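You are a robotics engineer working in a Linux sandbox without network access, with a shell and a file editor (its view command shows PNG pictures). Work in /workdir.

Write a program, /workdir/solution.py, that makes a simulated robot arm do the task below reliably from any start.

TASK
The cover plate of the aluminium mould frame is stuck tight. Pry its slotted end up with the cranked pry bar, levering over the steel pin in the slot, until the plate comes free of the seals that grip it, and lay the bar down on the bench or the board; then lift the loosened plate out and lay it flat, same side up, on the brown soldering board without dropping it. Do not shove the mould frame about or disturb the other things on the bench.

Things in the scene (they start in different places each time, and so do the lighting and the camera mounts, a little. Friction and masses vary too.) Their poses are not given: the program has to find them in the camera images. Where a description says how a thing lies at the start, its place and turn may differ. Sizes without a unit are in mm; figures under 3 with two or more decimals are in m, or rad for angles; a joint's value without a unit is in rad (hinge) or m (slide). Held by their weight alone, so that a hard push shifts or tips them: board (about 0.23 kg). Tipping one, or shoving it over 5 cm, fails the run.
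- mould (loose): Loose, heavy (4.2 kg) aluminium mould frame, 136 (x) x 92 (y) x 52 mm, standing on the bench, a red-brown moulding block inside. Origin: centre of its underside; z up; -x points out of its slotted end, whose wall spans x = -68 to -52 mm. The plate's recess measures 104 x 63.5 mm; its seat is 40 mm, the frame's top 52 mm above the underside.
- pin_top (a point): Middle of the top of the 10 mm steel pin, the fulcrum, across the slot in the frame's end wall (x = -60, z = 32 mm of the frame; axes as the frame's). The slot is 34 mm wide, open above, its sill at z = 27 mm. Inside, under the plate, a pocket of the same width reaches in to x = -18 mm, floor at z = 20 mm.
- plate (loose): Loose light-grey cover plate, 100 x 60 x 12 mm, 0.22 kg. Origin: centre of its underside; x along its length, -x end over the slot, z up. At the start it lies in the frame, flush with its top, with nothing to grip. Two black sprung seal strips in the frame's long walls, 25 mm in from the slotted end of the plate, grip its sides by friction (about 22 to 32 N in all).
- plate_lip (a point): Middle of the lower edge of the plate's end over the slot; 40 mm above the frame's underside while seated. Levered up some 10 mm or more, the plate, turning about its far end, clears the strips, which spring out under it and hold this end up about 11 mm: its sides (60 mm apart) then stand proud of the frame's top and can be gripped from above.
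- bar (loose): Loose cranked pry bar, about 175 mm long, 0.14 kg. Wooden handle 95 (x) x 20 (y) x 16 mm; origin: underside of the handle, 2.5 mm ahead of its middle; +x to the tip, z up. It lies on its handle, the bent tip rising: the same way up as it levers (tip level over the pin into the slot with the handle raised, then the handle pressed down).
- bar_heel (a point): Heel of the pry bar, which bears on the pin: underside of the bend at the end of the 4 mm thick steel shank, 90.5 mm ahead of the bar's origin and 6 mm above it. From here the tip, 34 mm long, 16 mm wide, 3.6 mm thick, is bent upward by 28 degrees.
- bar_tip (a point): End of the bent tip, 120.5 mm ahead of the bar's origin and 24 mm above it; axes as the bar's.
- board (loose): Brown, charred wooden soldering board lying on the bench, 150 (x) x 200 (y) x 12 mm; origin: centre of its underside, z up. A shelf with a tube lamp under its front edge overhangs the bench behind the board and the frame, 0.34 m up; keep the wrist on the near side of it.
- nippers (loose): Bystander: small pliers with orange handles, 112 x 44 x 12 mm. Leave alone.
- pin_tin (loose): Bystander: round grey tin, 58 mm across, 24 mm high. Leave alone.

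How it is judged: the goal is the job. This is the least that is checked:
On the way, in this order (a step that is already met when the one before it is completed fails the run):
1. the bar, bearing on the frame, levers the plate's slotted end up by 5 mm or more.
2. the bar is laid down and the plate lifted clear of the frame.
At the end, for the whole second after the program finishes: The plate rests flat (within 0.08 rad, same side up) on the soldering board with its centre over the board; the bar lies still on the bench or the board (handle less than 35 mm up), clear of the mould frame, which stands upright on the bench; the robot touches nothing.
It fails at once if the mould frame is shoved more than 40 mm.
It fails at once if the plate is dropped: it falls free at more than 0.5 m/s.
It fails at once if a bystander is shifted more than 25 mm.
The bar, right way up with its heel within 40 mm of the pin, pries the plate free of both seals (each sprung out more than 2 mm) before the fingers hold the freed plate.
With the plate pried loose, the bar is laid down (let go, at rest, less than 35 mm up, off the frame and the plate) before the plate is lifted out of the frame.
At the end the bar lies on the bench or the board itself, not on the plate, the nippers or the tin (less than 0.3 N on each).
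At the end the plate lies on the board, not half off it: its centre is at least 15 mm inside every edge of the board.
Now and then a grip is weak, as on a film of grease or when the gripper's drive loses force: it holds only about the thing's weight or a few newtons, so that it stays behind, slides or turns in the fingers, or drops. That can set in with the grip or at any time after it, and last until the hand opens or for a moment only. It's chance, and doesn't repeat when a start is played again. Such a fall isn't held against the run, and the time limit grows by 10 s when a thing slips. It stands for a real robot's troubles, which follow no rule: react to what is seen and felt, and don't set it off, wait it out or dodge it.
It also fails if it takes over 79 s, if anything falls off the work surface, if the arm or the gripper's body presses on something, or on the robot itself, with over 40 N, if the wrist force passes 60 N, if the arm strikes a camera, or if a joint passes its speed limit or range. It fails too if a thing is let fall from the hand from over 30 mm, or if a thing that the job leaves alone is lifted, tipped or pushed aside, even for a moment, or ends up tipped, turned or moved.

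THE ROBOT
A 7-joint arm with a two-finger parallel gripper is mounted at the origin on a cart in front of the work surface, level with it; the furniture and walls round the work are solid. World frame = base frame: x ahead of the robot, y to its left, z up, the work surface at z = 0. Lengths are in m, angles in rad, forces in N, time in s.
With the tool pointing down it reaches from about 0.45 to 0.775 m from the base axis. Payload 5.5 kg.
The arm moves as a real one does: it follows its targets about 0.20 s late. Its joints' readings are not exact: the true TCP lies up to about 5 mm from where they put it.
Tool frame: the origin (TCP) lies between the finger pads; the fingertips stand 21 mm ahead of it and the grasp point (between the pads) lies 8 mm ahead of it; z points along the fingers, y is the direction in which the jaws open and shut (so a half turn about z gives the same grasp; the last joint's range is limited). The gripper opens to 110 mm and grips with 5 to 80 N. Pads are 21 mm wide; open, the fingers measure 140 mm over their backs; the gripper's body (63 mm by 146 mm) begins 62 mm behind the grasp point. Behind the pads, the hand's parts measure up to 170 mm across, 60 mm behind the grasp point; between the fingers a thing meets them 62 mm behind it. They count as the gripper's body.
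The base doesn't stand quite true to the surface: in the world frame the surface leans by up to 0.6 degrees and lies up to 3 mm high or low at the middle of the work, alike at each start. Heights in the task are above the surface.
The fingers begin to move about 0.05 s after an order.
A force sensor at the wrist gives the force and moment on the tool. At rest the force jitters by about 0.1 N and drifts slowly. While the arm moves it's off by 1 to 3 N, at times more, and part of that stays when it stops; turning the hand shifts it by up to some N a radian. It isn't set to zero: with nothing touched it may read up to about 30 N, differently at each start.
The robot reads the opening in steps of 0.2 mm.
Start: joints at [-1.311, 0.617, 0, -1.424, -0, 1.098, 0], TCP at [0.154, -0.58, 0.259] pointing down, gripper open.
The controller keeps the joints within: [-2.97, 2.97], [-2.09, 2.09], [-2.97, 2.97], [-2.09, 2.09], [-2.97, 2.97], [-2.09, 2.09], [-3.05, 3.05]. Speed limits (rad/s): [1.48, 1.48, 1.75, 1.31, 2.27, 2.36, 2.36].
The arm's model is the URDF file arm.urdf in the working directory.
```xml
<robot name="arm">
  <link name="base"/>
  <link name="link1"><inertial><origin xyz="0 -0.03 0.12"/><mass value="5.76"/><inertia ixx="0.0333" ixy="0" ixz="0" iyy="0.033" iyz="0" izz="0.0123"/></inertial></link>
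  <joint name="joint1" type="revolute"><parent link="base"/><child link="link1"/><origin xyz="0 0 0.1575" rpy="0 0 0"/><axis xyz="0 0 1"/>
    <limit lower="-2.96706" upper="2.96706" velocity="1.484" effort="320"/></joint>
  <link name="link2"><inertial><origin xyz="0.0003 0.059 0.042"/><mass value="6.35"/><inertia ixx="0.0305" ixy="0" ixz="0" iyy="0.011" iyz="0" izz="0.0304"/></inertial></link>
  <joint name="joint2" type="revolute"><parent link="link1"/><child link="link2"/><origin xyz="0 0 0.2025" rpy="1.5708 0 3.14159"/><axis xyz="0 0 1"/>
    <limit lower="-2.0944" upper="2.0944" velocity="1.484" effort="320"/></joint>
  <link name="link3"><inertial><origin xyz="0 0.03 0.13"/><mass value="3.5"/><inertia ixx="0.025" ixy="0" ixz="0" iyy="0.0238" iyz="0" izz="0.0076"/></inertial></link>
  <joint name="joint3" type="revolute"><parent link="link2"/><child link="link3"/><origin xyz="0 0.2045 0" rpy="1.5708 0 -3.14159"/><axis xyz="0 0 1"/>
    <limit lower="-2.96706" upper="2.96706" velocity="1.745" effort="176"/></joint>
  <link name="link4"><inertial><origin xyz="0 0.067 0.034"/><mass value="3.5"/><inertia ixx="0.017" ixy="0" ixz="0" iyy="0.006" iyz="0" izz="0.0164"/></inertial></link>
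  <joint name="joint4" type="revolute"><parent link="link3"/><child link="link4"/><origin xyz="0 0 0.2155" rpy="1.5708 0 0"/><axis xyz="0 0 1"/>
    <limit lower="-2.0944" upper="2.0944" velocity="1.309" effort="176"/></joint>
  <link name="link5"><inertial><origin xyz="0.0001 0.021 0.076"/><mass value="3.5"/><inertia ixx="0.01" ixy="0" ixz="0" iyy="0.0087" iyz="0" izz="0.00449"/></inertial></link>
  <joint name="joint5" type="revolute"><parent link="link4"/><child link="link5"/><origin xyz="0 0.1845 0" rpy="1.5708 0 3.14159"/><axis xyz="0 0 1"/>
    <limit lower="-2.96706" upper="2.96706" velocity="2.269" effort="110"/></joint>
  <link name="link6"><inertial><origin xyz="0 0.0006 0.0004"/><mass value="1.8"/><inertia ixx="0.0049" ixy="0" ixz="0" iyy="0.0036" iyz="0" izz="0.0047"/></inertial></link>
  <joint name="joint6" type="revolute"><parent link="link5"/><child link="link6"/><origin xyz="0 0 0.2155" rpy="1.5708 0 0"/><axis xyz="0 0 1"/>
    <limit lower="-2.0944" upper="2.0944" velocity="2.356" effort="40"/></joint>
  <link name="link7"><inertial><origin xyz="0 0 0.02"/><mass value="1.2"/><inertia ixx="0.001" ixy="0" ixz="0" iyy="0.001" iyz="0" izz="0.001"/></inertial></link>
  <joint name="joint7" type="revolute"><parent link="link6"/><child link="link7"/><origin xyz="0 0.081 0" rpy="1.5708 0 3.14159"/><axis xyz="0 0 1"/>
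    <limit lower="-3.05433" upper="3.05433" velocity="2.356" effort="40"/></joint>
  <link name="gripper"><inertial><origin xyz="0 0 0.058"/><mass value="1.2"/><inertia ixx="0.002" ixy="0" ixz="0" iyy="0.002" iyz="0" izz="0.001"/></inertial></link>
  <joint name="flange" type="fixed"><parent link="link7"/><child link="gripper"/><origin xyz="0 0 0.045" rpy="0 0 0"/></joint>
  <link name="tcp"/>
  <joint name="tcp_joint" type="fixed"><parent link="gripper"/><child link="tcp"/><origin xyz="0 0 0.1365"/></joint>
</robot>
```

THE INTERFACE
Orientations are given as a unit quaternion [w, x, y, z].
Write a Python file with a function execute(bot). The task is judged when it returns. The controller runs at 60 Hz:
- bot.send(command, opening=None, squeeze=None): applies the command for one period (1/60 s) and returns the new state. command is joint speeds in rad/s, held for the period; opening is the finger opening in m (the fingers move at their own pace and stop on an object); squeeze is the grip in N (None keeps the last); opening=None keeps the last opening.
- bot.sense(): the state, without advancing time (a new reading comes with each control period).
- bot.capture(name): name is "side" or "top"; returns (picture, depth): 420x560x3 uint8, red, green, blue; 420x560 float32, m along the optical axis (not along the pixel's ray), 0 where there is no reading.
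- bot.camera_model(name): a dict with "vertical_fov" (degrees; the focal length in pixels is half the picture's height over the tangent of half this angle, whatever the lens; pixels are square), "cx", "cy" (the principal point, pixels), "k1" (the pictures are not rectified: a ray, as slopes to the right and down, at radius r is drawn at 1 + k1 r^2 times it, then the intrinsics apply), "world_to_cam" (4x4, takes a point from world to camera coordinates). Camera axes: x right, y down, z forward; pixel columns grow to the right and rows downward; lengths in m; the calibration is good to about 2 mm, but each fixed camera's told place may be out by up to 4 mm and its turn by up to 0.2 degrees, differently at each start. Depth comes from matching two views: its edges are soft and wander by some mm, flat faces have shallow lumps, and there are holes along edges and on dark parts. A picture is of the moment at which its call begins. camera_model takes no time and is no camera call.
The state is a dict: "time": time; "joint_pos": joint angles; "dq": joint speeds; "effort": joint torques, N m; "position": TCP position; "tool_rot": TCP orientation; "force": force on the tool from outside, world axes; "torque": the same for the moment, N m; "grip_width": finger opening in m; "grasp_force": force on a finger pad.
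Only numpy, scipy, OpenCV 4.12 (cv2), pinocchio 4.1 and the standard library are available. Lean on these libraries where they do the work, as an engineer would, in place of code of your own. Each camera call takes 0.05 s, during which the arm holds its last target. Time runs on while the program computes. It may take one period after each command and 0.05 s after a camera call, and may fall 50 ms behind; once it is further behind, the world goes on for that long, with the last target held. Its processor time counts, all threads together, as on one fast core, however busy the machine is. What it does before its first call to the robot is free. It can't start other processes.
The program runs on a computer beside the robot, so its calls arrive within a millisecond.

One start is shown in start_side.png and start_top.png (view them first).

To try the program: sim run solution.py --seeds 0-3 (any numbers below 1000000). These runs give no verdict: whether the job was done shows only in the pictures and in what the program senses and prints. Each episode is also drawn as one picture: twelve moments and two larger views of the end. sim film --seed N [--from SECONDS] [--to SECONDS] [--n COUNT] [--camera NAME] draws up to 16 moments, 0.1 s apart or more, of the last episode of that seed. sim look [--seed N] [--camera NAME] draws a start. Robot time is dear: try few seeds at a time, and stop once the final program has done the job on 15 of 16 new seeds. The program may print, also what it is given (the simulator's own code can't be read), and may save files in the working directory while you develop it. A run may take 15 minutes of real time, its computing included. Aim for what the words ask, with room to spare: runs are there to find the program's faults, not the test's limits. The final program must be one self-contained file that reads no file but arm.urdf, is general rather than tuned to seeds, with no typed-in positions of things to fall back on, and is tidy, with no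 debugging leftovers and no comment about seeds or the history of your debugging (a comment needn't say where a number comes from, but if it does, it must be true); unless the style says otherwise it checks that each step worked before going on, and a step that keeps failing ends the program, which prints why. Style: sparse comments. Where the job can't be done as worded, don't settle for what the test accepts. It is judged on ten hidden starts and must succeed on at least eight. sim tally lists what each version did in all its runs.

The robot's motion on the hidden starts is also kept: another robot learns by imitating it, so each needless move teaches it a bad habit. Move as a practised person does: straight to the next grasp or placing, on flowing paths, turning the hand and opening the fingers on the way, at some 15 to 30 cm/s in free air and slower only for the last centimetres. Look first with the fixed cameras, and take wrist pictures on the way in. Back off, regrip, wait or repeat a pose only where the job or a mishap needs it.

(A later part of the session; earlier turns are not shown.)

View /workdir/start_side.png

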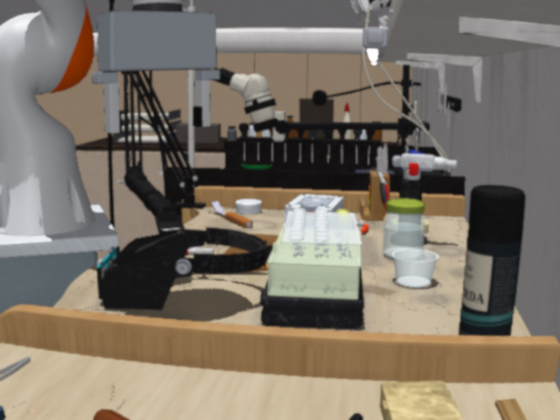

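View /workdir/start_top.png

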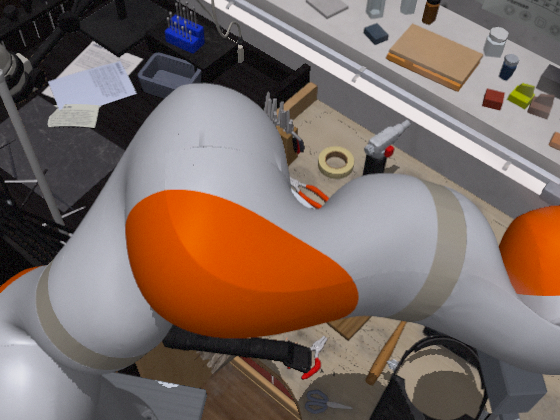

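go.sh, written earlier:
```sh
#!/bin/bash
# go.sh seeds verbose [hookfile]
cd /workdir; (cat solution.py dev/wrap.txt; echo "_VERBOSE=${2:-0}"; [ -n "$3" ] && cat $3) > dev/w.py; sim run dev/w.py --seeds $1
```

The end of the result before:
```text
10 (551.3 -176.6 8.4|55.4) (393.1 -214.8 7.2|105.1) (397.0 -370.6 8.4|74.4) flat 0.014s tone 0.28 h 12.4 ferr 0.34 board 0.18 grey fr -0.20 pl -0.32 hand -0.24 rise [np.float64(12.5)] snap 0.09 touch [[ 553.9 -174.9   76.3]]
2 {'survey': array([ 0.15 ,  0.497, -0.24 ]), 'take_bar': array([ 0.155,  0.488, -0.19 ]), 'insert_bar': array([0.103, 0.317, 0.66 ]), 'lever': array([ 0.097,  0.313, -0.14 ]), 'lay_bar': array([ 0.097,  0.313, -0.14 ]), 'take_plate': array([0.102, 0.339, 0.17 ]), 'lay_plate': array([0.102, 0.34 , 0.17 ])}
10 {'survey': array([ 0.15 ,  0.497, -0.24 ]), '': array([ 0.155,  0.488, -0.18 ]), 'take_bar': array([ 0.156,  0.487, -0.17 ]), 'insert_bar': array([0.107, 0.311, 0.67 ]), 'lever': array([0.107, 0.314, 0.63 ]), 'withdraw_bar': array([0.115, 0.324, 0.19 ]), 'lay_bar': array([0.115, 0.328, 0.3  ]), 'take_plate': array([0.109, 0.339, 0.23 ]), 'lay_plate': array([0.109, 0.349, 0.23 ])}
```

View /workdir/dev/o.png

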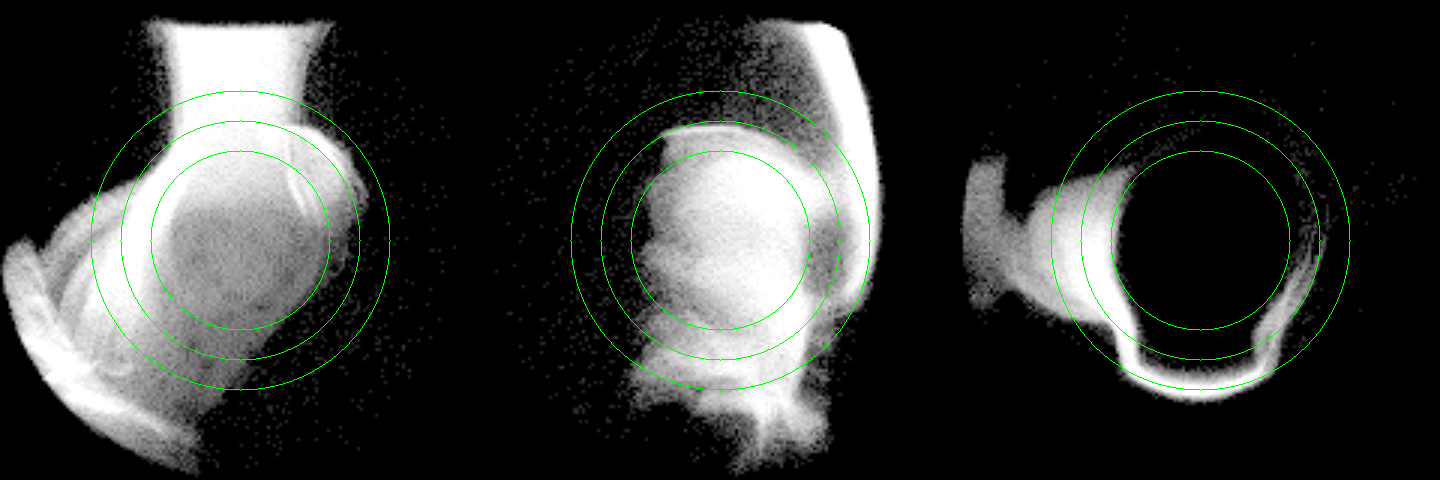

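```bash
cd /workdir; for k in 7 8 10; do python3 dev/pl.py $k 6.5 12; cp dev/o.png dev/z$k.png; done; python3 -c "
import cv2,numpy as np
cv2.imwrite('dev/o.png',np.vstack([cv2.imread(f'dev/z{k}.png')[:480] for k in (7,8,10)]))"
```

View /workdir/dev/o.png

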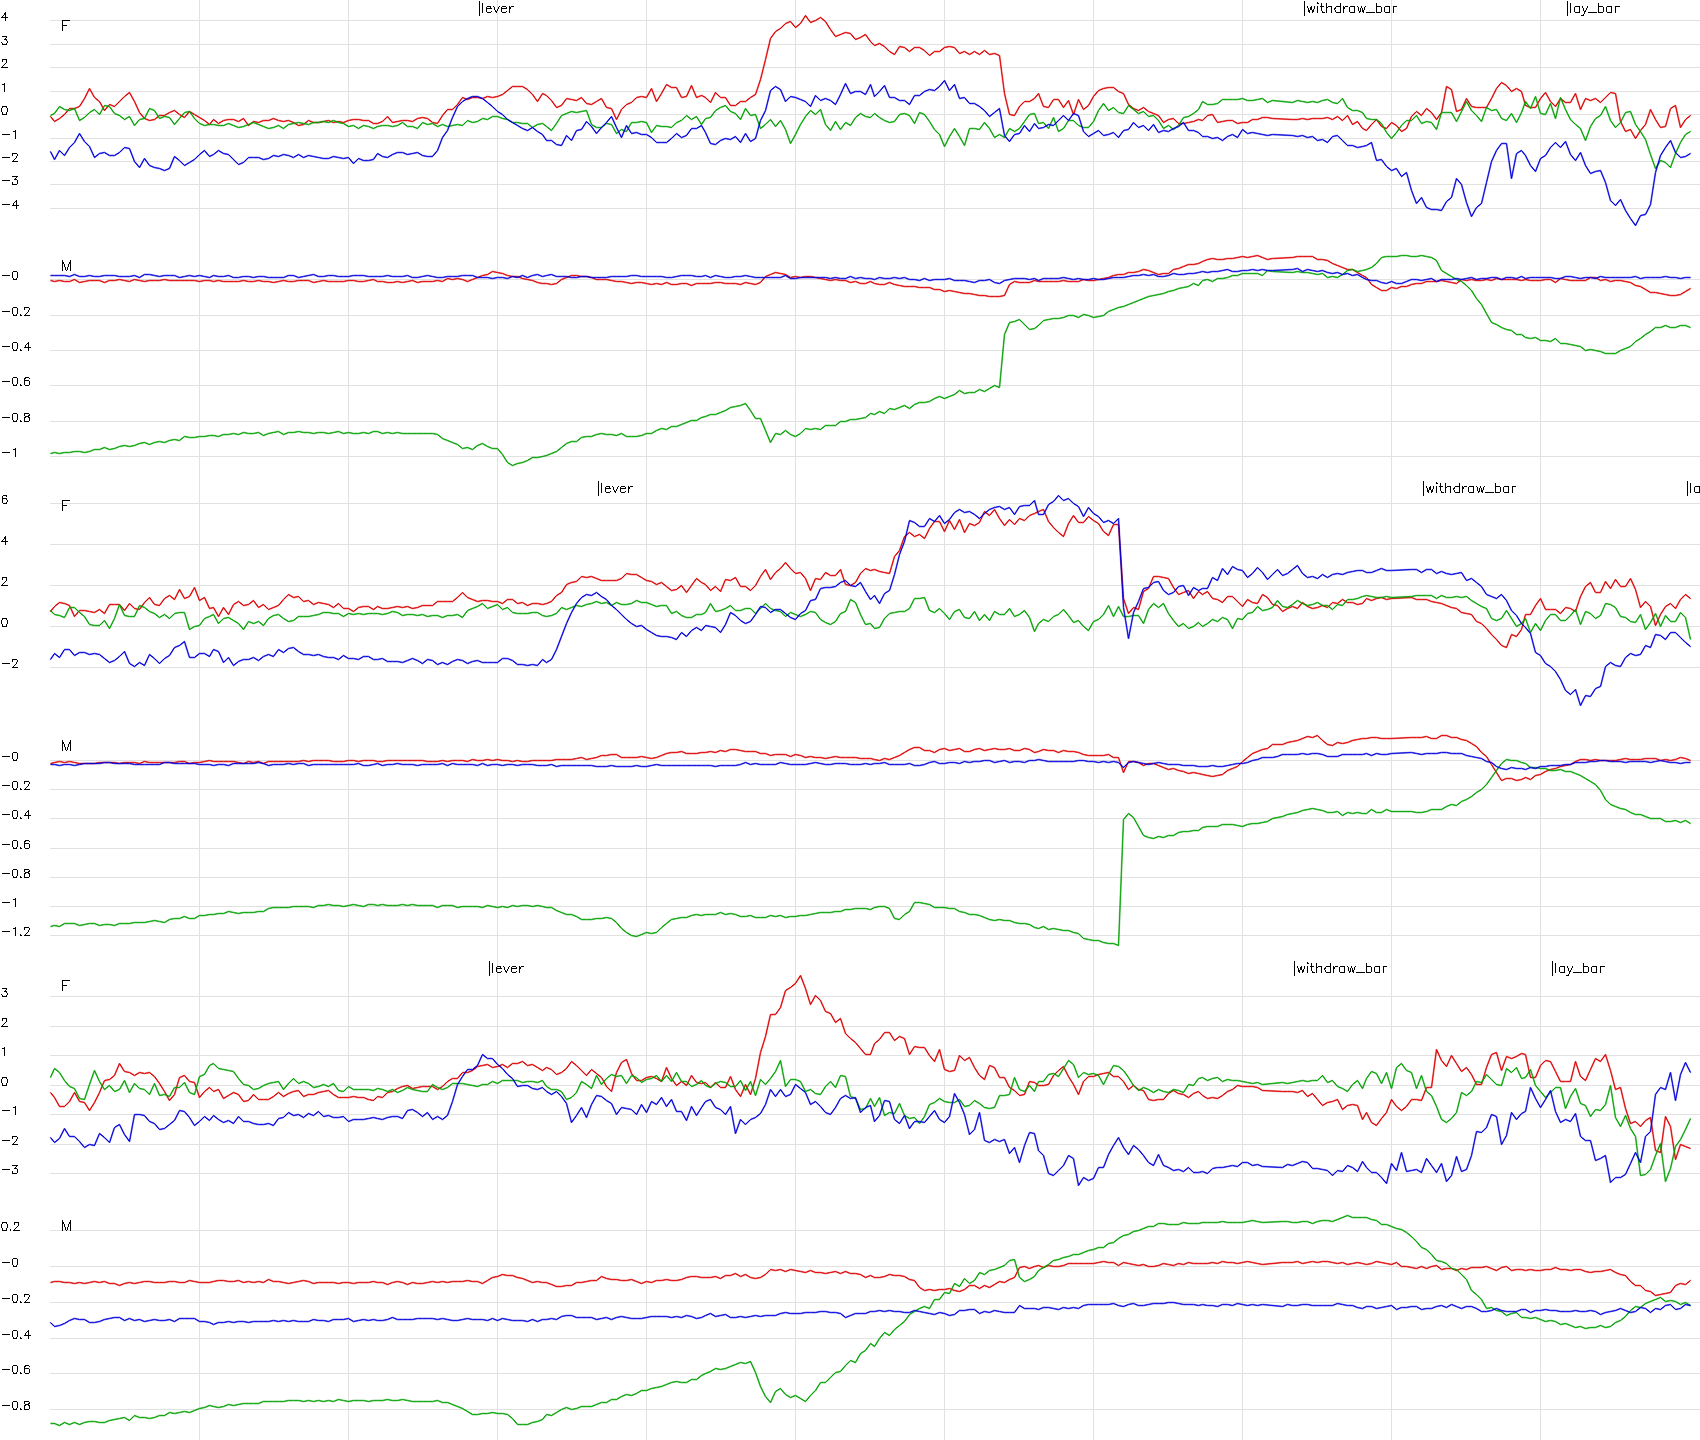

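```bash
cd /workdir; PYTHONPATH=dev python3 - <<'E'
from ed import *
between("    def rocked(self","    def withdraw_bar",'''    def handle_angle(self, hand):
        return pitch(self.frame.actInv(hand * self.grip.inverse()))

    def rocked(self, hand, angle):
        """The hand's pose once it has rocked the bar on its heel to this angle of the handle above level."""
        heel = self.grip.actInv(HEEL)
        return hand * heel * turn("y", angle - self.handle_angle(hand)) * heel.inverse()

    def lever(self):
        """Press the handle down, sinking the heel whenever it bears too lightly on the pin."""
        arm = self.arm
        start, jammed = arm.target, arm.pushed(30)
        first, last = self.handle_angle(start), -2 * DEG
        stroke = np.pad(np.linspace(first, last, 2 + int(abs(first - last) / 0.28 / DT)), (6, 26), "edge")
        sink, moments = 0.0, []
        for angle in uniform_filter1d(stroke, 13):
            sink = min(0.004, sink + 0.0015 * DT * np.clip(3 - (arm.forces[-1][2] - self.hanging), 0, 3))
            arm.step(arm.ik(shift(z=-sink) * self.rocked(start, angle), arm.q))
            if angle < 10 * DEG:
                moments.append(arm.state["torque"] @ self.frame.rotation[:, 1])
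            if stopped := jammed() or self.lost():
                arm.halt()
                break
        rise = self.look().plate_rise(self.frame)
        jolt = (np.subtract(moments[3:], moments[:-3]) > 0.15).any()  # the seals letting go
        self.plate_free = (jolt and not stopped) if rise is None else rise > (0.009 if jolt else 0.0115)
        if stopped or not self.plate_free:
            arm.fingers(self.gape)  # the bar stays wedged in the slot
            raise Trouble("the levering stroke did not free the plate")

''')
rep("self.rocked([12])[0]","self.rocked(arm.target, 12 * DEG)")
rep('''    def pushed(self, force''','''    @property
    def force(self):
        return np.median(self.forces[-8:], 0)

    def pushed(self, force''')
rep("        rest = np.median(self.forces[-8:], 0)\n        if direction","        rest = self.force\n        if direction")
rep('''        self.bar_laid = False
        if not arm.grasp''','''        self.bar_laid = False
        self.hanging = arm.force[2] - BAR_WEIGHT
        if not arm.grasp''')
rep('''        else:
            return
        arm.move([mouth''','''        else:
            self.hanging = np.median(arm.forces[-25:-8], 0)[2]
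            return
        arm.move([mouth''')
rep("BAR_BALANCE = 0.026\n","BAR_BALANCE = 0.026\nBAR_WEIGHT = 1.4\n")
rep("        self.cant = shift()\n","        self.cant = shift()\n        self.hanging = 0.0  # the upward force read while the bar touches nothing\n")
rep('''            shelf_gap = cdist([arm.data.oMi[6].translation], self.shelf).min()
''','''            shelf_gap = (cdist(self.shelf, apply(arm.data.oMi[5], WRIST_BALLS[:, :3])) - WRIST_BALLS[:, 3]).min()
''')
rep("(0.12 - shelf_gap) / 0.03","(0.04 - shelf_gap) / 0.02")
rep("LOOKOUT =","WRIST_BALLS = np.array([[0, 0, 0.2155, 0.072], [0, 0.062, 0.2155, 0.052]])  # centres on link 5, and radii\nLOOKOUT =")
rep('''        stages = [] if lie == "askew" else [self.in_slot(7, 0.058), self.in_slot(7, 0.012), self.in_slot(-30.5, 0, 0)]
        self.choose_grip(bar, stages)
''','''        stages = [(7, 0.058), (7, 0.012), (-12, 0), (-30.5, 0, -0.003), (-16, 0.052, 0.018)]
        self.choose_grip(bar, [] if lie == "askew" else [self.in_slot(*stage) for stage in stages])
''')
rep("if self.strain([grasp]) < 2:","if self.strain([grasp]) < 4:")
rep("creep = 0.0035 if","creep = 0.004 if")
rep("creep + 0.004, 0.004 if propped else 0.006, 1.5","creep + 0.006, 0.005, 1.5")
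rep("def insert_bar(self):","def insert_bar(self, wary):")
rep("if not self.look().bar_is_at(bar):","if wary and not self.look().bar_is_at(bar):")
rep("self.insert_bar()","self.insert_bar(wary=fresh)")
save()
s=open('dev/mc.py').read()
s=s.replace("cdist([j.arm.data.oMi[6].translation],j.shelf).min()","(cdist(j.shelf, apply(j.arm.data.oMi[5], WRIST_BALLS[:, :3])) - WRIST_BALLS[:, 3]).min()")
s=s[:s.index("n=j.shelf[:,:2]")]
open('dev/mc.py','w').write(s)
w=open('dev/wrap.txt').read()
w=w.replace("            x=''\n","            x=''\n            if name=='choose_grip': x=_s((self.grip,self.cant))\n")
open('dev/wrap.txt','w').write(w)
E
OMP_NUM_THREADS=1 python3 dev/mc.py 0 300 | grep -E "FAIL|shelf|fails|j4"; dev/go.sh 6-9 0; python3 dev/a14.py 11 12 13 14; for k in 11 12 13 14; do python3 dev/pl.py $k 6.5 14.5; cp dev/o.png dev/z$k.png; done; python3 -c "
import cv2,numpy as np
cv2.imwrite('dev/o.png',np.vstack([cv2.imread(f'dev/z{k}.png')[:240] for k in (11,12,13,14)]))"
```

View /workdir/dev/o.png

```text
FAIL [ 0.518 -0.178  9.897  0.376 -0.185 96.357] lay_bar a pose is out of reach
FAIL [ 0.516 -0.14   9.691  0.378 -0.21  99.159] lay_bar a pose is out of reach
shelf                      [128.538 128.538 128.538] [  0.501  -0.188  34.85    0.401  -0.221 100.783]
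j4                         [14.021 33.262 83.067] [  0.502  -0.157  15.236   0.373  -0.186 106.956]
take_barshelf              [107.874 128.697 128.741] [  0.554  -0.198  27.828   0.402  -0.222 102.664]
insert_barshelf            [ 5.732 24.045 46.785] [ 0.553 -0.208 66.623  0.386 -0.18  92.396]
levershelf                 [12.071 26.933 51.533] [ 0.553 -0.208 66.623  0.386 -0.18  92.396]
withdraw_barshelf          [ 11.235  27.968 100.047] [ 0.559 -0.196 68.228  0.374 -0.184 84.115]
lay_barshelf               [  3.319  22.997 100.476] [ 0.559 -0.196 68.228  0.374 -0.184 84.115]
take_plateshelf            [14.79  26.914 55.309] [  0.56   -0.204  55.385   0.399  -0.171 103.801]
lay_plateshelf             [13.769 25.841 49.151] [  0.56   -0.204  55.385   0.399  -0.171 103.801]
2 fails of 297 Counter({(-8, 26): 69, (-4, 26): 56, (-16, 26): 55, (-12, 26): 54, (0, 26): 36, (16, 26): 7, (4, 26): 6, (0, 11): 4, (12, 26): 2, (0, -29): 1, (4, -9): 1, (4, 11): 1, (-4, 11): 1, (0, -9): 1, (8, 26): 1})
seed 6: ran (45.48 s, 0.12 s of it while the program computed)
  peaks (forces smoothed over 0.04 s; joint_speed as a share of its limit): {'wrist_N': 5.3, 'joint_speed': 0.64}
  printed:
    1.63-1.63 hand [-0.7 -1.1 -0.5] -6.7 [ 604.6  -15.8 -796.4] 
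    1.67-1.67 frame (551.3 -176.6 8.4|-0.7 0.0 55.4) 
    1.70-1.70 bar (393.1 -214.8 7.2|-0.4 0.6 105.1) flat 
    1.73-1.73 choose_grip  (20.2 0.0 27.1|180.0 -16.0 0.0) (0.0 0.0 0.0|0.0 -0.0 0.0)
    3.47-3.47 hand [ 0.3 -0.7  0.1] 0.7 [ 524.1   92.9 -846.6] 
    3.73-3.73 hand [ 0.7 -0.3  0.4] 0.8 [ 524.2   92.3 -846.6] 
    5.65-5.65 bar_is_at True 
    7.37-8.05 touch_down True heel (-58.3 0.0 32.0|-0.0 29.0 -0.0)
    10.62-10.62 plate_rise 11.5 
    13.62-13.62 hand [-0.5  0.1 -0.3] 0.7 [ 524.5   91.9 -846.4] 
    13.62-13.62 bar_is_at False 
    Try 1: the bar's place is uncertain.
    15.58-15.58 hand [-0.1  0.6 -0.1] -2.0 [ 606.8   -3.7 -794.8] 
    15.62-15.62 frame (551.4 -176.5 8.4|-0.7 0.0 55.4) 
    15.65-15.65 plate (553.7 -176.2 52.2|0.3 -6.2 -124.9) 
    15.65-15.65 bar (394.6 -214.0 7.2|-0.4 0.6 105.3) flat 
    15.68-15.68 choose_grip  (20.2 0.0 27.1|180.0 -16.0 0.0) (0.0 0.0 0.0|0.0 -0.0 0.0)
    17.68-17.68 hand [ 0.3 -0.9  0.1] -1.2 [ 525.    93.4 -845.9] 
    17.95-17.95 hand [0.3 0.  0.2] 1.0 [ 525.1   92.7 -846. ] 
    19.07-20.88 touch_down False (-108.9 123.2 29.7|-180.0 -16.0 49.7)
    21.22-21.22 hand [-0.1  0.1 -0.1] -0.2 [ 524.4   92.2 -846.5] 
    21.22-21.22 bar_is_at False 
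    Try 2: the bar's place is uncertain.
    23.18-23.18 hand [-0.4  0.7 -0.3] -1.6 [ 606.8   -3.7 -794.8] 
    23.22-23.22 frame (551.3 -176.5 8.4|-0.7 0.0 55.4) 
    23.25-23.25 plate (554.1 -176.0 51.6|0.4 -6.1 -124.9) 
    23.25-23.25 bar (395.2 -213.9 7.2|-0.4 0.6 105.4) flat 
    23.28-23.28 choose_grip  (20.2 0.0 27.1|180.0 -16.0 0.0) (0.0 0.0 0.0|0.0 -0.0 0.0)
    25.28-25.28 hand [ 0.5 -0.8  0.2] 0.4 [ 525.4   93.3 -845.7] 
    25.55-25.55 hand [ 0.1 -0.   0.1] 0.1 [ 525.7   92.6 -845.6] 
    26.67-28.48 touch_down False (-108.9 123.2 29.6|-180.0 -16.0 49.7)
    28.82-28.82 hand [-0.3  0.1 -0.2] 0.1 [ 524.3   92.2 -846.5] 
    28.82-28.82 bar_is_at False 
    Try 3: the bar's place is uncertain.
    30.78-30.78 hand [-0.3  0.7 -0.2] -1.0 [ 606.8   -3.7 -794.9] 
    30.82-30.82 frame (551.3 -176.5 8.4|-0.7 0.0 55.4) 
    30.85-30.85 plate (552.5 -176.3 53.6|-0.1 -6.1 -124.9) 
    30.85-30.85 bar (395.7 -214.5 7.2|-0.4 0.6 105.6) flat 
    30.88-30.88 choose_grip  (20.2 0.0 27.1|180.0 -16.0 0.0) (0.0 0.0 0.0|0.0 -0.0 0.0)
    32.88-32.88 hand [ 0.5 -0.8  0.2] -0.8 [ 525.9   92.7 -845.5] 
    33.15-33.15 hand [ 0.1 -0.1  0. ] 0.5 [ 526.1   92.  -845.4] 
    34.27-36.08 touch_down False (-109.0 123.1 29.6|-180.0 -16.0 49.8)
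    36.42-36.42 hand [-0.1  0.2 -0. ] -0.6 [ 524.4   92.1 -846.5] 
    36.42-36.42 bar_is_at False 
    Try 4: the bar's place is uncertain.
    38.38-38.38 hand [-0.5  0.7 -0.4] -0.2 [ 606.8   -3.7 -794.8] 
    38.42-38.42 frame (551.4 -176.5 8.4|-0.7 0.0 55.4) 
    38.45-38.45 plate (553.6 -176.1 52.3|0.2 -6.3 -124.9) 
    38.45-38.45 bar (395.7 -213.9 7.2|-0.4 0.6 105.6) flat 
    38.48-38.48 choose_grip  (20.2 0.0 27.1|180.0 -16.0 0.0) (0.0 0.0 0.0|0.0 -0.0 0.0)
    40.48-40.48 hand [ 0.5 -0.9  0.2] 1.7 [ 525.8   93.2 -845.5] 
    40.75-40.75 hand [ 0.4 -0.   0.2] 0.6 [ 526.1   92.4 -845.4] 
    41.87-43.68 touch_down False (-109.1 123.0 29.7|-180.0 -16.0 49.8)
    44.02-44.02 hand [-0.4  0.1 -0.2] 0.3 [ 524.4   92.  -846.5] 
    44.02-44.02 bar_is_at False 
    Try 5: the bar's place is uncertain.
    Giving up after 5 tries.
    log 14 gaps [(1.55, 0.07), (3.38, 0.07), (3.65, 0.07), (5.57, 0.07), (10.53, 0.07), (13.53, 0.07), (15.5, 0.07), (17.6, 0.07), (17.87, 0.07), (21.13, 0.07), (23.1, 0.07), (25.2, 0.07), (25.47, 0.07), (28.73, 0.07), (30.7, 0.07), (32.8, 0.07), (33.07, 0.07), (36.33, 0.07), (38.3, 0.07), (40.4, 0.07), (40.67, 0.07), (43.93, 0.07)]
seed 7: ran (29.7 s, 0.07 s of it while the program computed)
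  peaks (forces smoothed over 0.04 s; joint_speed as a share of its limit): {'wrist_N': 11.84, 'joint_speed': 0.64}
  printed:
    1.63-1.63 hand [-1.2 -1.  -0.9] -4.6 [ 607.3  -46.8 -793.1] 
    1.67-1.67 frame (535.8 -143.0 5.3|-0.3 -0.2 39.2) 
    1.70-1.70 bar (407.1 -206.3 4.7|-0.3 0.1 91.5) flat 
    1.73-1.73 choose_grip  (26.0 0.0 25.0|180.0 -0.0 0.0) (0.0 0.0 0.0|0.0 -0.0 0.0)
    3.52-3.52 hand [ 0.2 -0.1  0.1] -0.4 [ 528.8  118.7 -840.4] 
    3.78-3.78 hand [1.1 0.1 0.7] 0.0 [ 528.8  118.6 -840.4] 
    5.62-5.62 bar_is_at True 
    7.32-8.07 touch_down True heel (-58.3 -0.0 31.6|-0.0 29.0 0.0)
    10.63-10.63 plate_rise  
    13.63-13.63 hand [-1.5 -0.1 -0.9] 1.5 [ 529.4  118.7 -840. ] 
    13.63-13.63 bar_is_at True 
    15.52-16.65 touch_down True (-1.3 -0.0 73.4|180.0 -0.0 -0.0)
    Try 1: the plate did not come up with the fingers.
    19.95-19.95 hand [0.5 0.1 0.4] -1.2 [ 609.9  -34.2 -791.7] 
    19.98-19.98 frame (535.9 -143.1 5.3|-0.3 -0.2 39.1) 
    20.02-20.02 plate (535.9 -141.3 49.9|0.1 -6.1 -140.7) 
    21.98-23.05 touch_down True (-1.3 -0.0 73.7|180.0 -0.0 -0.0)
    25.88-26.80 touch_down True plate (-0.0 -0.1 13.4|-0.0 -0.0 -28.6)
    28.28-28.28 plate_is_at True 
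    Done: the plate lies on the board and the bar on the bench.
    log 13 gaps [(1.55, 0.07), (3.43, 0.07), (3.7, 0.07), (5.53, 0.07), (10.55, 0.07), (13.55, 0.07), (19.87, 0.07), (28.2, 0.07)]
seed 8: ran (32.52 s, 0.05 s of it while the program computed)
  peaks (forces smoothed over 0.04 s; joint_speed as a share of its limit): {'wrist_N': 11.8, 'joint_speed': 0.64}
  printed:
    1.63-1.63 hand [-2.4 -4.1 -1.6] -2.2 [ 614.8  -42.  -787.6] 
    1.67-1.67 frame (507.0 -184.8 1.5|-0.5 0.1 53.7) 
    1.70-1.70 bar (383.3 -207.7 0.9|-0.4 0.3 85.1) flat 
    1.73-1.73 choose_grip  (24.5 0.0 25.7|180.0 -4.0 0.0) (0.0 0.0 0.0|0.0 -0.0 0.0)
    3.52-3.52 hand [0.4 1.1 0.4] 3.0 [ 523.7  116.7 -843.9] 
    3.78-3.78 hand [ 0.4 -0.1  0.2] 4.4 [ 523.8  117.6 -843.7] 
    5.47-5.47 bar_is_at True 
    7.17-7.67 touch_down True heel (-58.3 0.0 33.0|0.0 29.0 0.0)
    10.23-10.23 plate_rise 11.1 
    Try 1: the levering stroke did not free the plate.
    12.32-12.32 hand [-0.3 -0.3 -0.2] -3.0 [ 617.2  -29.8 -786.3] 
    12.35-12.35 frame (507.7 -184.3 1.5|-0.5 0.1 53.6) 
    12.38-12.38 plate (508.5 -184.4 47.6|0.2 -9.8 -126.1) 
    12.38-12.38 bar (424.7 -303.2 9.8|-0.8 -11.5 55.9) slot 
    12.42-12.42 choose_grip  (26.0 0.0 25.0|180.0 -0.0 0.0) (0.0 0.0 0.0|0.0 -0.0 0.0)
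    14.03-16.68 touch_down False (-124.5 -3.0 39.3|179.7 -11.6 2.2)
    19.63-21.45 touch_down False (-70.4 99.8 27.7|-180.0 -0.0 31.5)
    21.78-21.78 hand [0.2 0.  0.1] 1.9 [ 523.4  124.1 -843. ] 
    21.78-21.78 bar_is_at True 
    23.48-26.32 touch_down True (-1.5 -1.3 73.0|-179.7 -0.0 0.3)
    28.83-29.63 touch_down True plate (0.1 -0.1 13.9|0.0 0.0 168.1)
    31.12-31.12 plate_is_at True 
    Done: the plate lies on the board and the bar on the bench.
    log 12 gaps [(1.55, 0.07), (3.43, 0.07), (3.7, 0.07), (5.38, 0.07), (10.15, 0.07), (12.23, 0.07), (21.7, 0.07), (31.03, 0.07)]
seed 9: ran (23.15 s, 0.07 s of it while the program computed)
  peaks (forces smoothed over 0.04 s; joint_speed as a share of its limit): {'wrist_N': 14.23, 'joint_speed': 0.64}
  printed:
    1.63-1.63 hand [ 1.1 -1.6  0.9] -4.7 [ 613.7  -28.8 -789. ] 
    1.67-1.67 frame (519.6 -209.6 9.4|-0.7 0.0 57.5) 
    1.70-1.70 bar (378.2 -199.4 7.9|-0.6 0.3 79.4) flat 
    1.73-1.73 choose_grip  (21.6 0.0 26.7|180.0 -12.0 0.0) (0.0 0.0 0.0|0.0 -0.0 0.0)
    3.52-3.52 hand [ 1.6 -0.5  0.9] 0.8 [ 520.4  125.1 -844.7] 
    3.78-3.78 hand [ 0.1 -0.1  0. ] 0.2 [ 521.6  124.6 -844. ] 
    5.50-5.50 bar_is_at True 
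    7.23-7.82 touch_down True heel (-58.4 0.0 32.6|0.0 29.0 -0.0)
    10.38-10.38 plate_rise 12.5 
    13.40-13.40 hand [0.1 0.1 0.1] 0.2 [ 520.7  125.  -844.5] 
    13.40-13.40 bar_is_at True 
    15.17-16.60 touch_down True (-1.4 0.1 71.9|-180.0 0.0 -0.0)
    19.10-20.25 touch_down True plate (0.0 0.1 12.3|0.0 -0.0 -16.5)
    21.73-21.73 plate_is_at True 
    Done: the plate lies on the board and the bar on the bench.
    log 11 gaps [(1.55, 0.07), (3.43, 0.07), (3.7, 0.07), (5.42, 0.07), (10.3, 0.07), (13.32, 0.07), (21.65, 0.07)]
seed 6 drawn, picture: /workdir/pics/film_22_6.png
seed 7 drawn, picture: /workdir/pics/film_22_7.png
seed 8 drawn, picture: /workdir/pics/film_22_8.png
seed 9 drawn, picture: /workdir/pics/film_22_9.png
4 run
11 (519.6 -209.6 9.4|57.5) (378.2 -199.4 7.9|79.4) (399.1 -377.2 9.4|74.0) flat 0.011s tone 0.34 h 12.9 ferr 0.39 board 0.19 grey fr -0.25 pl -0.32 hand -0.26 rise [np.float64(12.5)] snap 0.09 touch [[ 517.7 -208.3   76.2]]
12 (507.0 -184.8 1.5|53.7) (383.3 -207.7 0.9|85.1) (442.7 -375.5 2.2|66.1) flat 0.009s tone 0.34 h 11.4 ferr 0.50 board 0.19 grey fr -0.32 pl -0.33 hand -0.26 rise [np.float64(11.1)] snap 0.12 touch [[ 509.1 -183.    76.4]]
13 (535.8 -143.0 5.3|39.2) (407.1 -206.3 4.7|91.5) (411.4 -396.0 5.1|67.5) flat 0.008s tone 0.34 h 12.7 ferr 0.44 board 0.19 grey fr -0.29 pl -0.34 hand -0.26 rise [None] snap 0.72 touch [[ 538.4 -142.8   76.3]]
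14 (551.3 -176.6 8.4|55.4) (393.1 -214.8 7.2|105.1) (397.0 -370.6 8.4|74.4) flat 0.011s tone 0.28 h 12.4 ferr 0.34 board 0.18 grey fr -0.20 pl -0.32 hand -0.24 rise [np.float64(11.5)] snap 0.62 touch []
```

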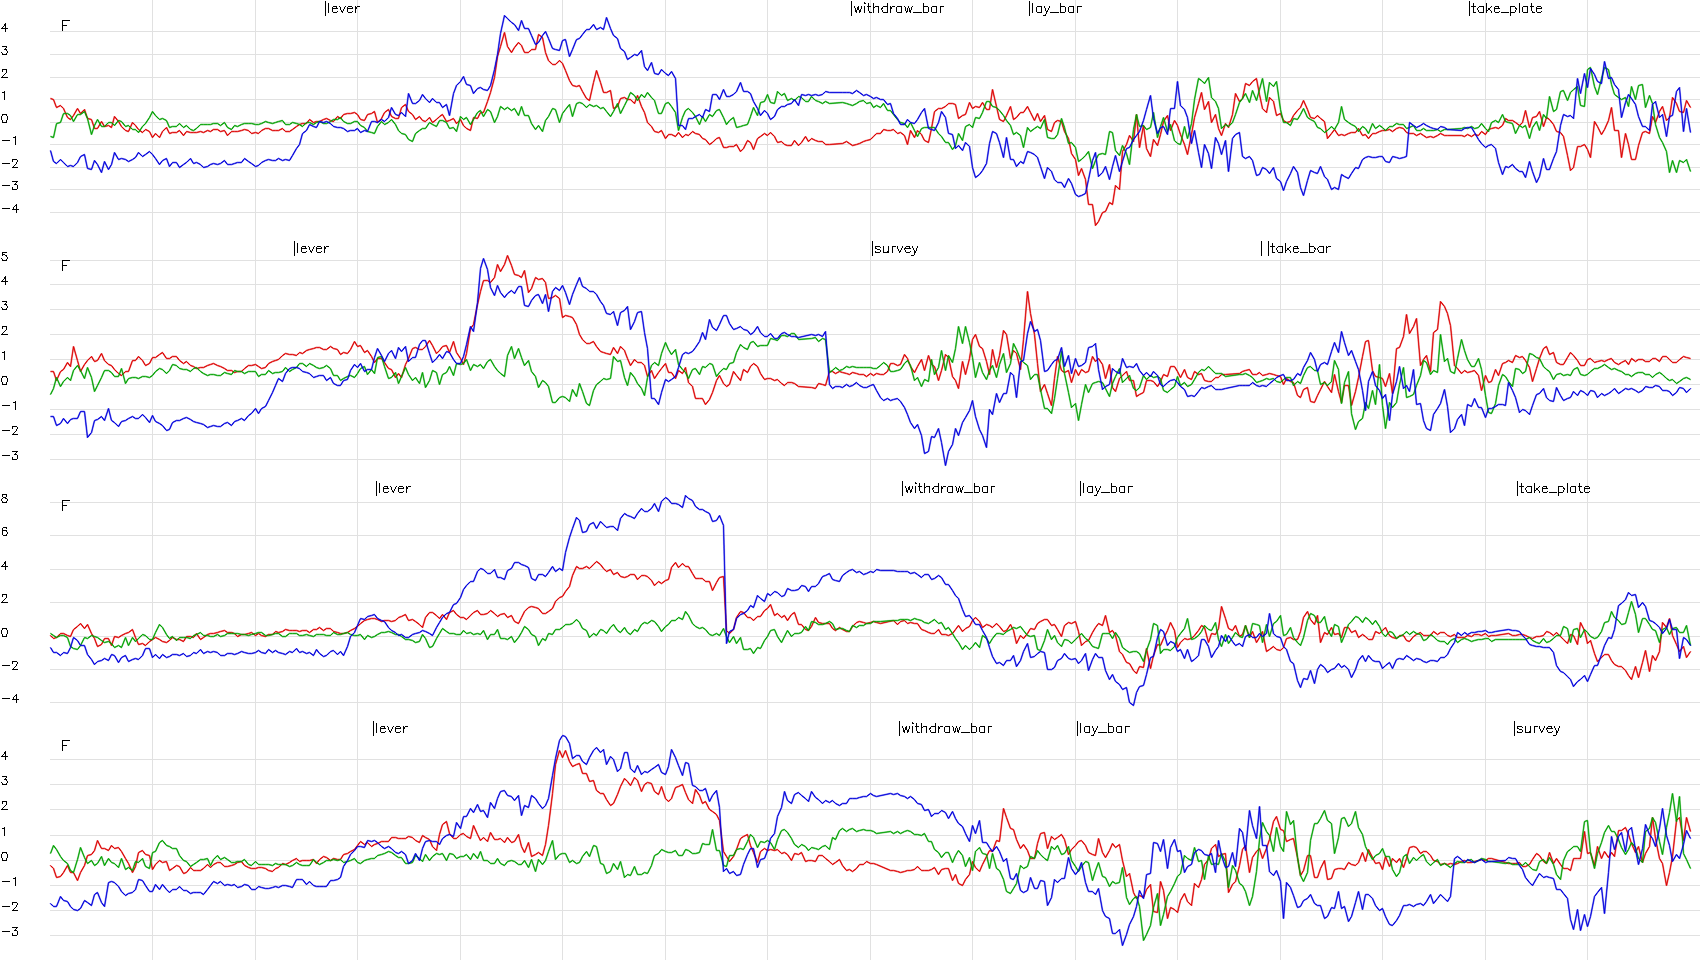

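```bash
cd /workdir; PYTHONPATH=dev python3 - <<'E'
from ed import *
between("    def plate_is_at","    def plate_rise",'''    def shows_metal(self, points):
        """Whether grey metal is seen at those of the points that nothing hides."""
        pixels = self.camera.project(points)
        above = (self.points(pixels) - points)[:, 2]
        agrees = ((above > -0.009) & (sample(self.grey, pixels) > 0.5))[above < 0.01]
        return len(agrees) > 8 and agrees.mean() > 0.75

''')
rep("def bar_is_at","def shows_handle")
rep("self.look().bar_is_at(bar)","self.look().shows_handle(bar)")
rep("        self.bar_laid = self.look(register=True).bar_is_at(self.bar_home)\n","        view = self.look(register=True)\n        self.bar_laid = view.shows_handle(self.bar_home) or view.shows_metal(apply(self.bar_home, BLADE_FACE))\n")
rep("self.look().plate_is_at(place)","self.look().shows_metal(apply(place, PLATE_FACE))")
rep("PLATE_PROPPED =","PLATE_FACE = grid(np.linspace(-0.043, 0.043, 12), np.linspace(-0.023, 0.023, 7), [PLATE_THICK])\nPLATE_PROPPED =")
rep("BAR_POINTS =","BLADE_FACE = apply(BLADE, grid(np.linspace(0, 0.027, 7), (-0.003, 0, 0.003), [0.0036]))\nBAR_POINTS =")
rep("sink, moments = 0.0, []","sink, loads = 0.0, []")
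rep('''moments.append(arm.state["torque"] @ self.frame.rotation[:, 1])''','''loads.append([arm.forces[-1][2], -arm.state["torque"] @ self.frame.rotation[:, 1]])''')
rep("(np.subtract(moments[3:], moments[:-3]) > 0.15).any()","any((np.subtract(a, b) > (1.6, 0.15)).any() for a, b in zip(loads, loads[3:]))")
rep("(0.009 if jolt else 0.0115)","(0.007 if jolt else 0.0105)")
rep('''        if not (self.plate_free and self.bar_laid):
            bar, lie = view.bar(self.frame)
            self.arm.coast(2)
            if self.bar_home is None:
                self.bar_home = bar
            self.take_bar''','''        if not (self.plate_free and self.bar_laid):
            bar, lie = view.bar(self.frame)
            self.arm.coast(2)
            self.bar_laid = lie == "flat" and self.clearance(apply(bar, BAR_POINTS), 0.005) > -0.02
            if self.bar_home is None:
                self.bar_home = bar
        if not (self.plate_free and self.bar_laid):
            self.take_bar''')
rep('''    def ik(self, pose, q):
        """Newton steps from q, with the third joint left where it is."""''','''    def ik(self, pose, q, slack=0.0):
        """Newton steps from q, leaving the third joint alone. A joint up to `slack` past its range is held at the limit."""''')
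rep('''                if (abs(q) < self.model.upperPositionLimit - 0.012).all():
                    return q
''','''                if (abs(q) < self.limits + slack).all():
                    return np.clip(q, -self.limits, self.limits)
''')
rep("        self.bot = bot\n        self.state","        self.limits = self.model.upperPositionLimit - 0.012\n        self.bot = bot\n        self.state")
rep("point[:3]), joints[-1]))","point[:3]), joints[-1], 0.02))")
rep("self.rocked(start, angle), arm.q))","self.rocked(start, angle), arm.q, 0.01))")
save()
s=open('dev/mc.py').read().replace("bar_is_at=plate_is_at","shows_handle=shows_metal");open('dev/mc.py','w').write(s)
s=open('dev/wrap.txt').read().replace("bar_is_at","shows_handle").replace("plate_is_at","shows_metal").replace("'choose_grip','hand',","'choose_grip',").replace("d>.02","d>.075");open('dev/wrap.txt','w').write(s)
import pickle
log=pickle.load(open('dev/r13.pkl','rb'))[0]
for c,s,st in log[::3]:
    if 16.6<s['time']<17.9:print(s['time'],round(s['position'][2]*1e3,1),round(s['grip_width']*1e3,1),round(s['grasp_force'],1),(s['force']-log[0][1]['force']).round(1))
E
OMP_NUM_THREADS=1 python3 dev/mc.py 0 300 | grep -E "FAIL|fails|lay_bar"
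cat > dev/drop.sh <<'E'
#!/bin/bash
# drop.sh seed stage t0 t1 opening
cat > /workdir/dev/h.txt <<F
def _HOOK(B,o,s):
    if B.stage=='$2' and not hasattr(B,'d0'): B.d0=B.t
    if hasattr(B,'d0') and $3<B.t-B.d0<$4 and o==0: return $5,s
    return o,s
F
echo "== $*"; /workdir/dev/go.sh $1 0 dev/h.txt
E
chmod +x dev/drop.sh; dev/drop.sh 10 insert_bar 1.0 1.25 0.03; dev/drop.sh 11 lever 0.9 3 0.022;  dev/drop.sh 12 lay_plate 0.7 0.95 0.07
```

```text
16.6167 76.1 79.9 6.6 [-4.2  1.2 12.8]
16.6667 76.1 79.9 5.5 [-3.9  1.2 10.9]
16.7167 76.2 79.9 3.3 [-2.8  0.8  6.4]
16.7667 76.3 70.9 0.0 [-0.3 -0.2 -0.2]
16.8167 76.4 59.7 25.0 [ 1.   1.7 -0.1]
16.8667 76.5 59.7 25.0 [-0.5  0.8 -1.9]
16.9167 76.6 59.7 25.0 [-0.7  0.7 -2.2]
16.9667 76.7 59.7 25.0 [-0.6  0.5 -2.3]
17.0167 77.0 59.7 18.7 [-0.5  0.3 -2. ]
17.0667 77.6 59.9 5.8 [-0.8  0.7 -1.1]
17.1167 78.5 59.9 4.9 [-0.8  0.8 -1. ]
17.1667 79.8 59.9 4.8 [-0.7  0.  -0.6]
17.2167 81.6 59.4 4.7 [ 0.7 -0.6 -0.4]
17.2667 83.8 34.6 0.0 [ 0.8 -0.6 -0.7]
17.3167 86.0 12.2 0.0 [ 0.5 -0.6  3.5]
17.3667 86.1 4.3 0.0 [-0.  -0.4  0.8]
17.4167 85.4 7.7 0.0 [-0.2 -0.6 -0.2]
17.4667 84.6 22.9 0.0 [-0.1 -0.6 -0.8]
17.5167 84.1 41.9 0.0 [-0.2 -0.3 -0.8]
17.5667 83.7 62.1 0.0 [-0.  -0.1 -0.4]
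17.6167 83.5 73.8 0.0 [ 0.1 -0.1 -0.1]
17.6667 83.3 77.9 0.0 [ 0.1 -0.1 -0. ]
17.7167 83.2 79.3 0.0 [ 0.1 -0.2 -0.3]
17.7667 83.1 79.8 0.0 [ 0.1 -0.1 -0.2]
17.8167 83.2 79.9 0.0 [ 0.  -0.2 -0.9]
17.8667 83.8 79.9 0.0 [-0.1 -0.1 -1.5]
lay_barshelf               [  3.319  23.083 100.814] [ 0.559 -0.196 68.228  0.374 -0.184 84.115]
lay_bar:fingers            [ 2.04   6.766 35.867] [ 0.507 -0.182 42.048  0.392 -0.205 83.209]
lay_bar:bar                [3.84  5.694 6.276] [ 0.556 -0.181 50.094  0.377 -0.194 82.276]
0 fails of 297 Counter({(-8, 26): 69, (-4, 26): 57, (-16, 26): 55, (-12, 26): 54, (0, 26): 37, (16, 26): 7, (4, 26): 6, (0, 11): 4, (12, 26): 2, (0, -29): 1, (4, -9): 1, (4, 11): 1, (-4, 11): 1, (0, -9): 1, (8, 26): 1})
== 10 insert_bar 1.0 1.25 0.03
seed 10: ran (5.47 s, 0.23 s of it while the program computed)
  peaks (forces smoothed over 0.04 s; joint_speed as a share of its limit): {'wrist_N': 2.15, 'joint_speed': 0.35}
  printed:
    1.67-1.67 frame (506.9 -158.1 1.6|-0.4 -0.2 27.4) 
    1.70-1.70 bar (379.8 -216.0 1.0|0.4 -0.2 -91.0) flat 
    Try 1: there is no way to grip the bar.
    2.87-2.87 frame (506.9 -158.1 1.6|-0.4 -0.2 27.5) 
    2.90-2.90 bar (379.8 -213.2 1.0|-0.4 0.2 89.3) flat 
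    Try 2: there is no way to grip the bar.
    3.27-3.27 frame (506.9 -158.2 1.6|-0.4 -0.2 27.5) 
    3.30-3.30 bar (379.8 -213.1 1.0|-0.4 0.2 89.4) flat 
    Try 3: there is no way to grip the bar.
    3.62-3.62 frame (506.9 -158.1 1.6|-0.4 -0.2 27.5) 
    3.66-3.66 bar (379.8 -213.0 1.0|-0.4 0.2 89.4) flat 
    Try 4: there is no way to grip the bar.
    4.00-4.00 frame (506.9 -158.1 1.6|-0.4 -0.2 27.5) 
    4.03-4.03 bar (379.8 -212.9 1.0|-0.4 0.2 89.4) flat 
    Try 5: there is no way to grip the bar.
    Giving up after 5 tries.
    log 15 gaps [(2.93, 0.08), (3.33, 0.08), (3.69, 0.08)]
seed 10 drawn, picture: /workdir/pics/film_23_10.png
1 run
== 11 lever 0.9 3 0.022
seed 11: ran (35.68 s, 0.07 s of it while the program computed)
  peaks (forces smoothed over 0.04 s; joint_speed as a share of its limit): {'wrist_N': 35.29, 'joint_speed': 0.64}
  printed:
    1.67-1.67 frame (510.9 -185.5 4.3|-0.4 -0.2 9.1) 
    1.70-1.70 bar (391.6 -191.5 3.8|-0.2 0.3 93.4) flat 
    1.73-1.73 choose_grip  (26.0 0.0 25.0|180.0 -0.0 0.0) (0.0 0.0 0.0|0.0 -0.0 0.0)
    5.95-5.95 shows_handle True 
    7.67-8.35 touch_down True heel (-58.3 0.0 32.0|-0.0 29.0 0.0)
    10.92-10.92 plate_rise  
    Try 1: the levering stroke did not free the plate.
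    13.42-13.42 frame (510.9 -185.5 4.3|-0.4 -0.2 9.1) 
    13.45-13.45 plate (512.9 -184.9 41.4|0.7 0.1 -171.0) 
    13.45-13.45 bar (368.2 -208.4 62.5|-0.4 20.7 9.1) slot 
    13.48-13.48 choose_grip  (26.0 0.0 25.0|180.0 -0.0 0.0) (0.0 0.0 0.0|0.0 -0.0 0.0)
    15.78-18.43 touch_down False (-111.1 -0.4 74.2|-180.0 20.9 0.1)
    20.68-20.68 plate_rise  
    23.62-25.23 touch_down True (-116.1 38.6 30.7|-180.0 -0.0 84.3)
    25.57-25.57 shows_handle True 
    27.83-28.97 touch_down True (-1.3 0.0 73.4|180.0 -0.0 -0.0)
    31.60-32.77 touch_down True plate (0.0 -0.0 12.1|0.0 -0.0 -65.1)
    34.25-34.25 shows_metal True 
    Done: the plate lies on the board and the bar on the bench.
    log 16 gaps []
seed 11 drawn, picture: /workdir/pics/film_24_11.png
1 run
== 12 lay_plate 0.7 0.95 0.07
seed 12: ran (22.95 s)
  peaks (forces smoothed over 0.04 s; joint_speed as a share of its limit): {'wrist_N': 11.69, 'joint_speed': 0.64}
  printed:
    1.67-1.67 frame (523.3 -205.2 1.7|-0.6 -0.1 50.0) 
    1.70-1.70 bar (409.3 -143.0 0.4|-0.5 0.3 96.2) flat 
    1.73-1.73 choose_grip  (23.1 0.0 26.3|180.0 -8.0 0.0) (0.0 0.0 0.0|0.0 -0.0 0.0)
    5.77-5.77 shows_handle True 
    7.48-8.00 touch_down True heel (-58.3 -0.0 33.0|-0.0 29.0 0.0)
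    10.57-10.57 plate_rise 14.1 
    13.70-13.70 shows_handle True 
    15.55-17.10 touch_down True (-1.4 0.0 71.3|180.0 0.0 0.0)
    Try 1: the plate slipped on its way to the board.
    20.57-20.57 frame (523.4 -205.2 1.7|-0.6 -0.1 50.0) 
    Try 2: the plate's top is not in sight.
    21.08-21.08 frame (523.4 -205.2 1.7|-0.6 -0.1 50.0) 
    Try 3: the plate's top is not in sight.
    21.37-21.37 frame (523.4 -205.3 1.7|-0.6 -0.1 50.0) 
    Try 4: the plate's top is not in sight.
    21.57-21.57 frame (523.4 -205.2 1.7|-0.6 -0.1 50.0) 
    Try 5: the plate's top is not in sight.
    Giving up after 5 tries.
    log 17 gaps []
seed 12 drawn, picture: /workdir/pics/film_25_12.png
1 run
```

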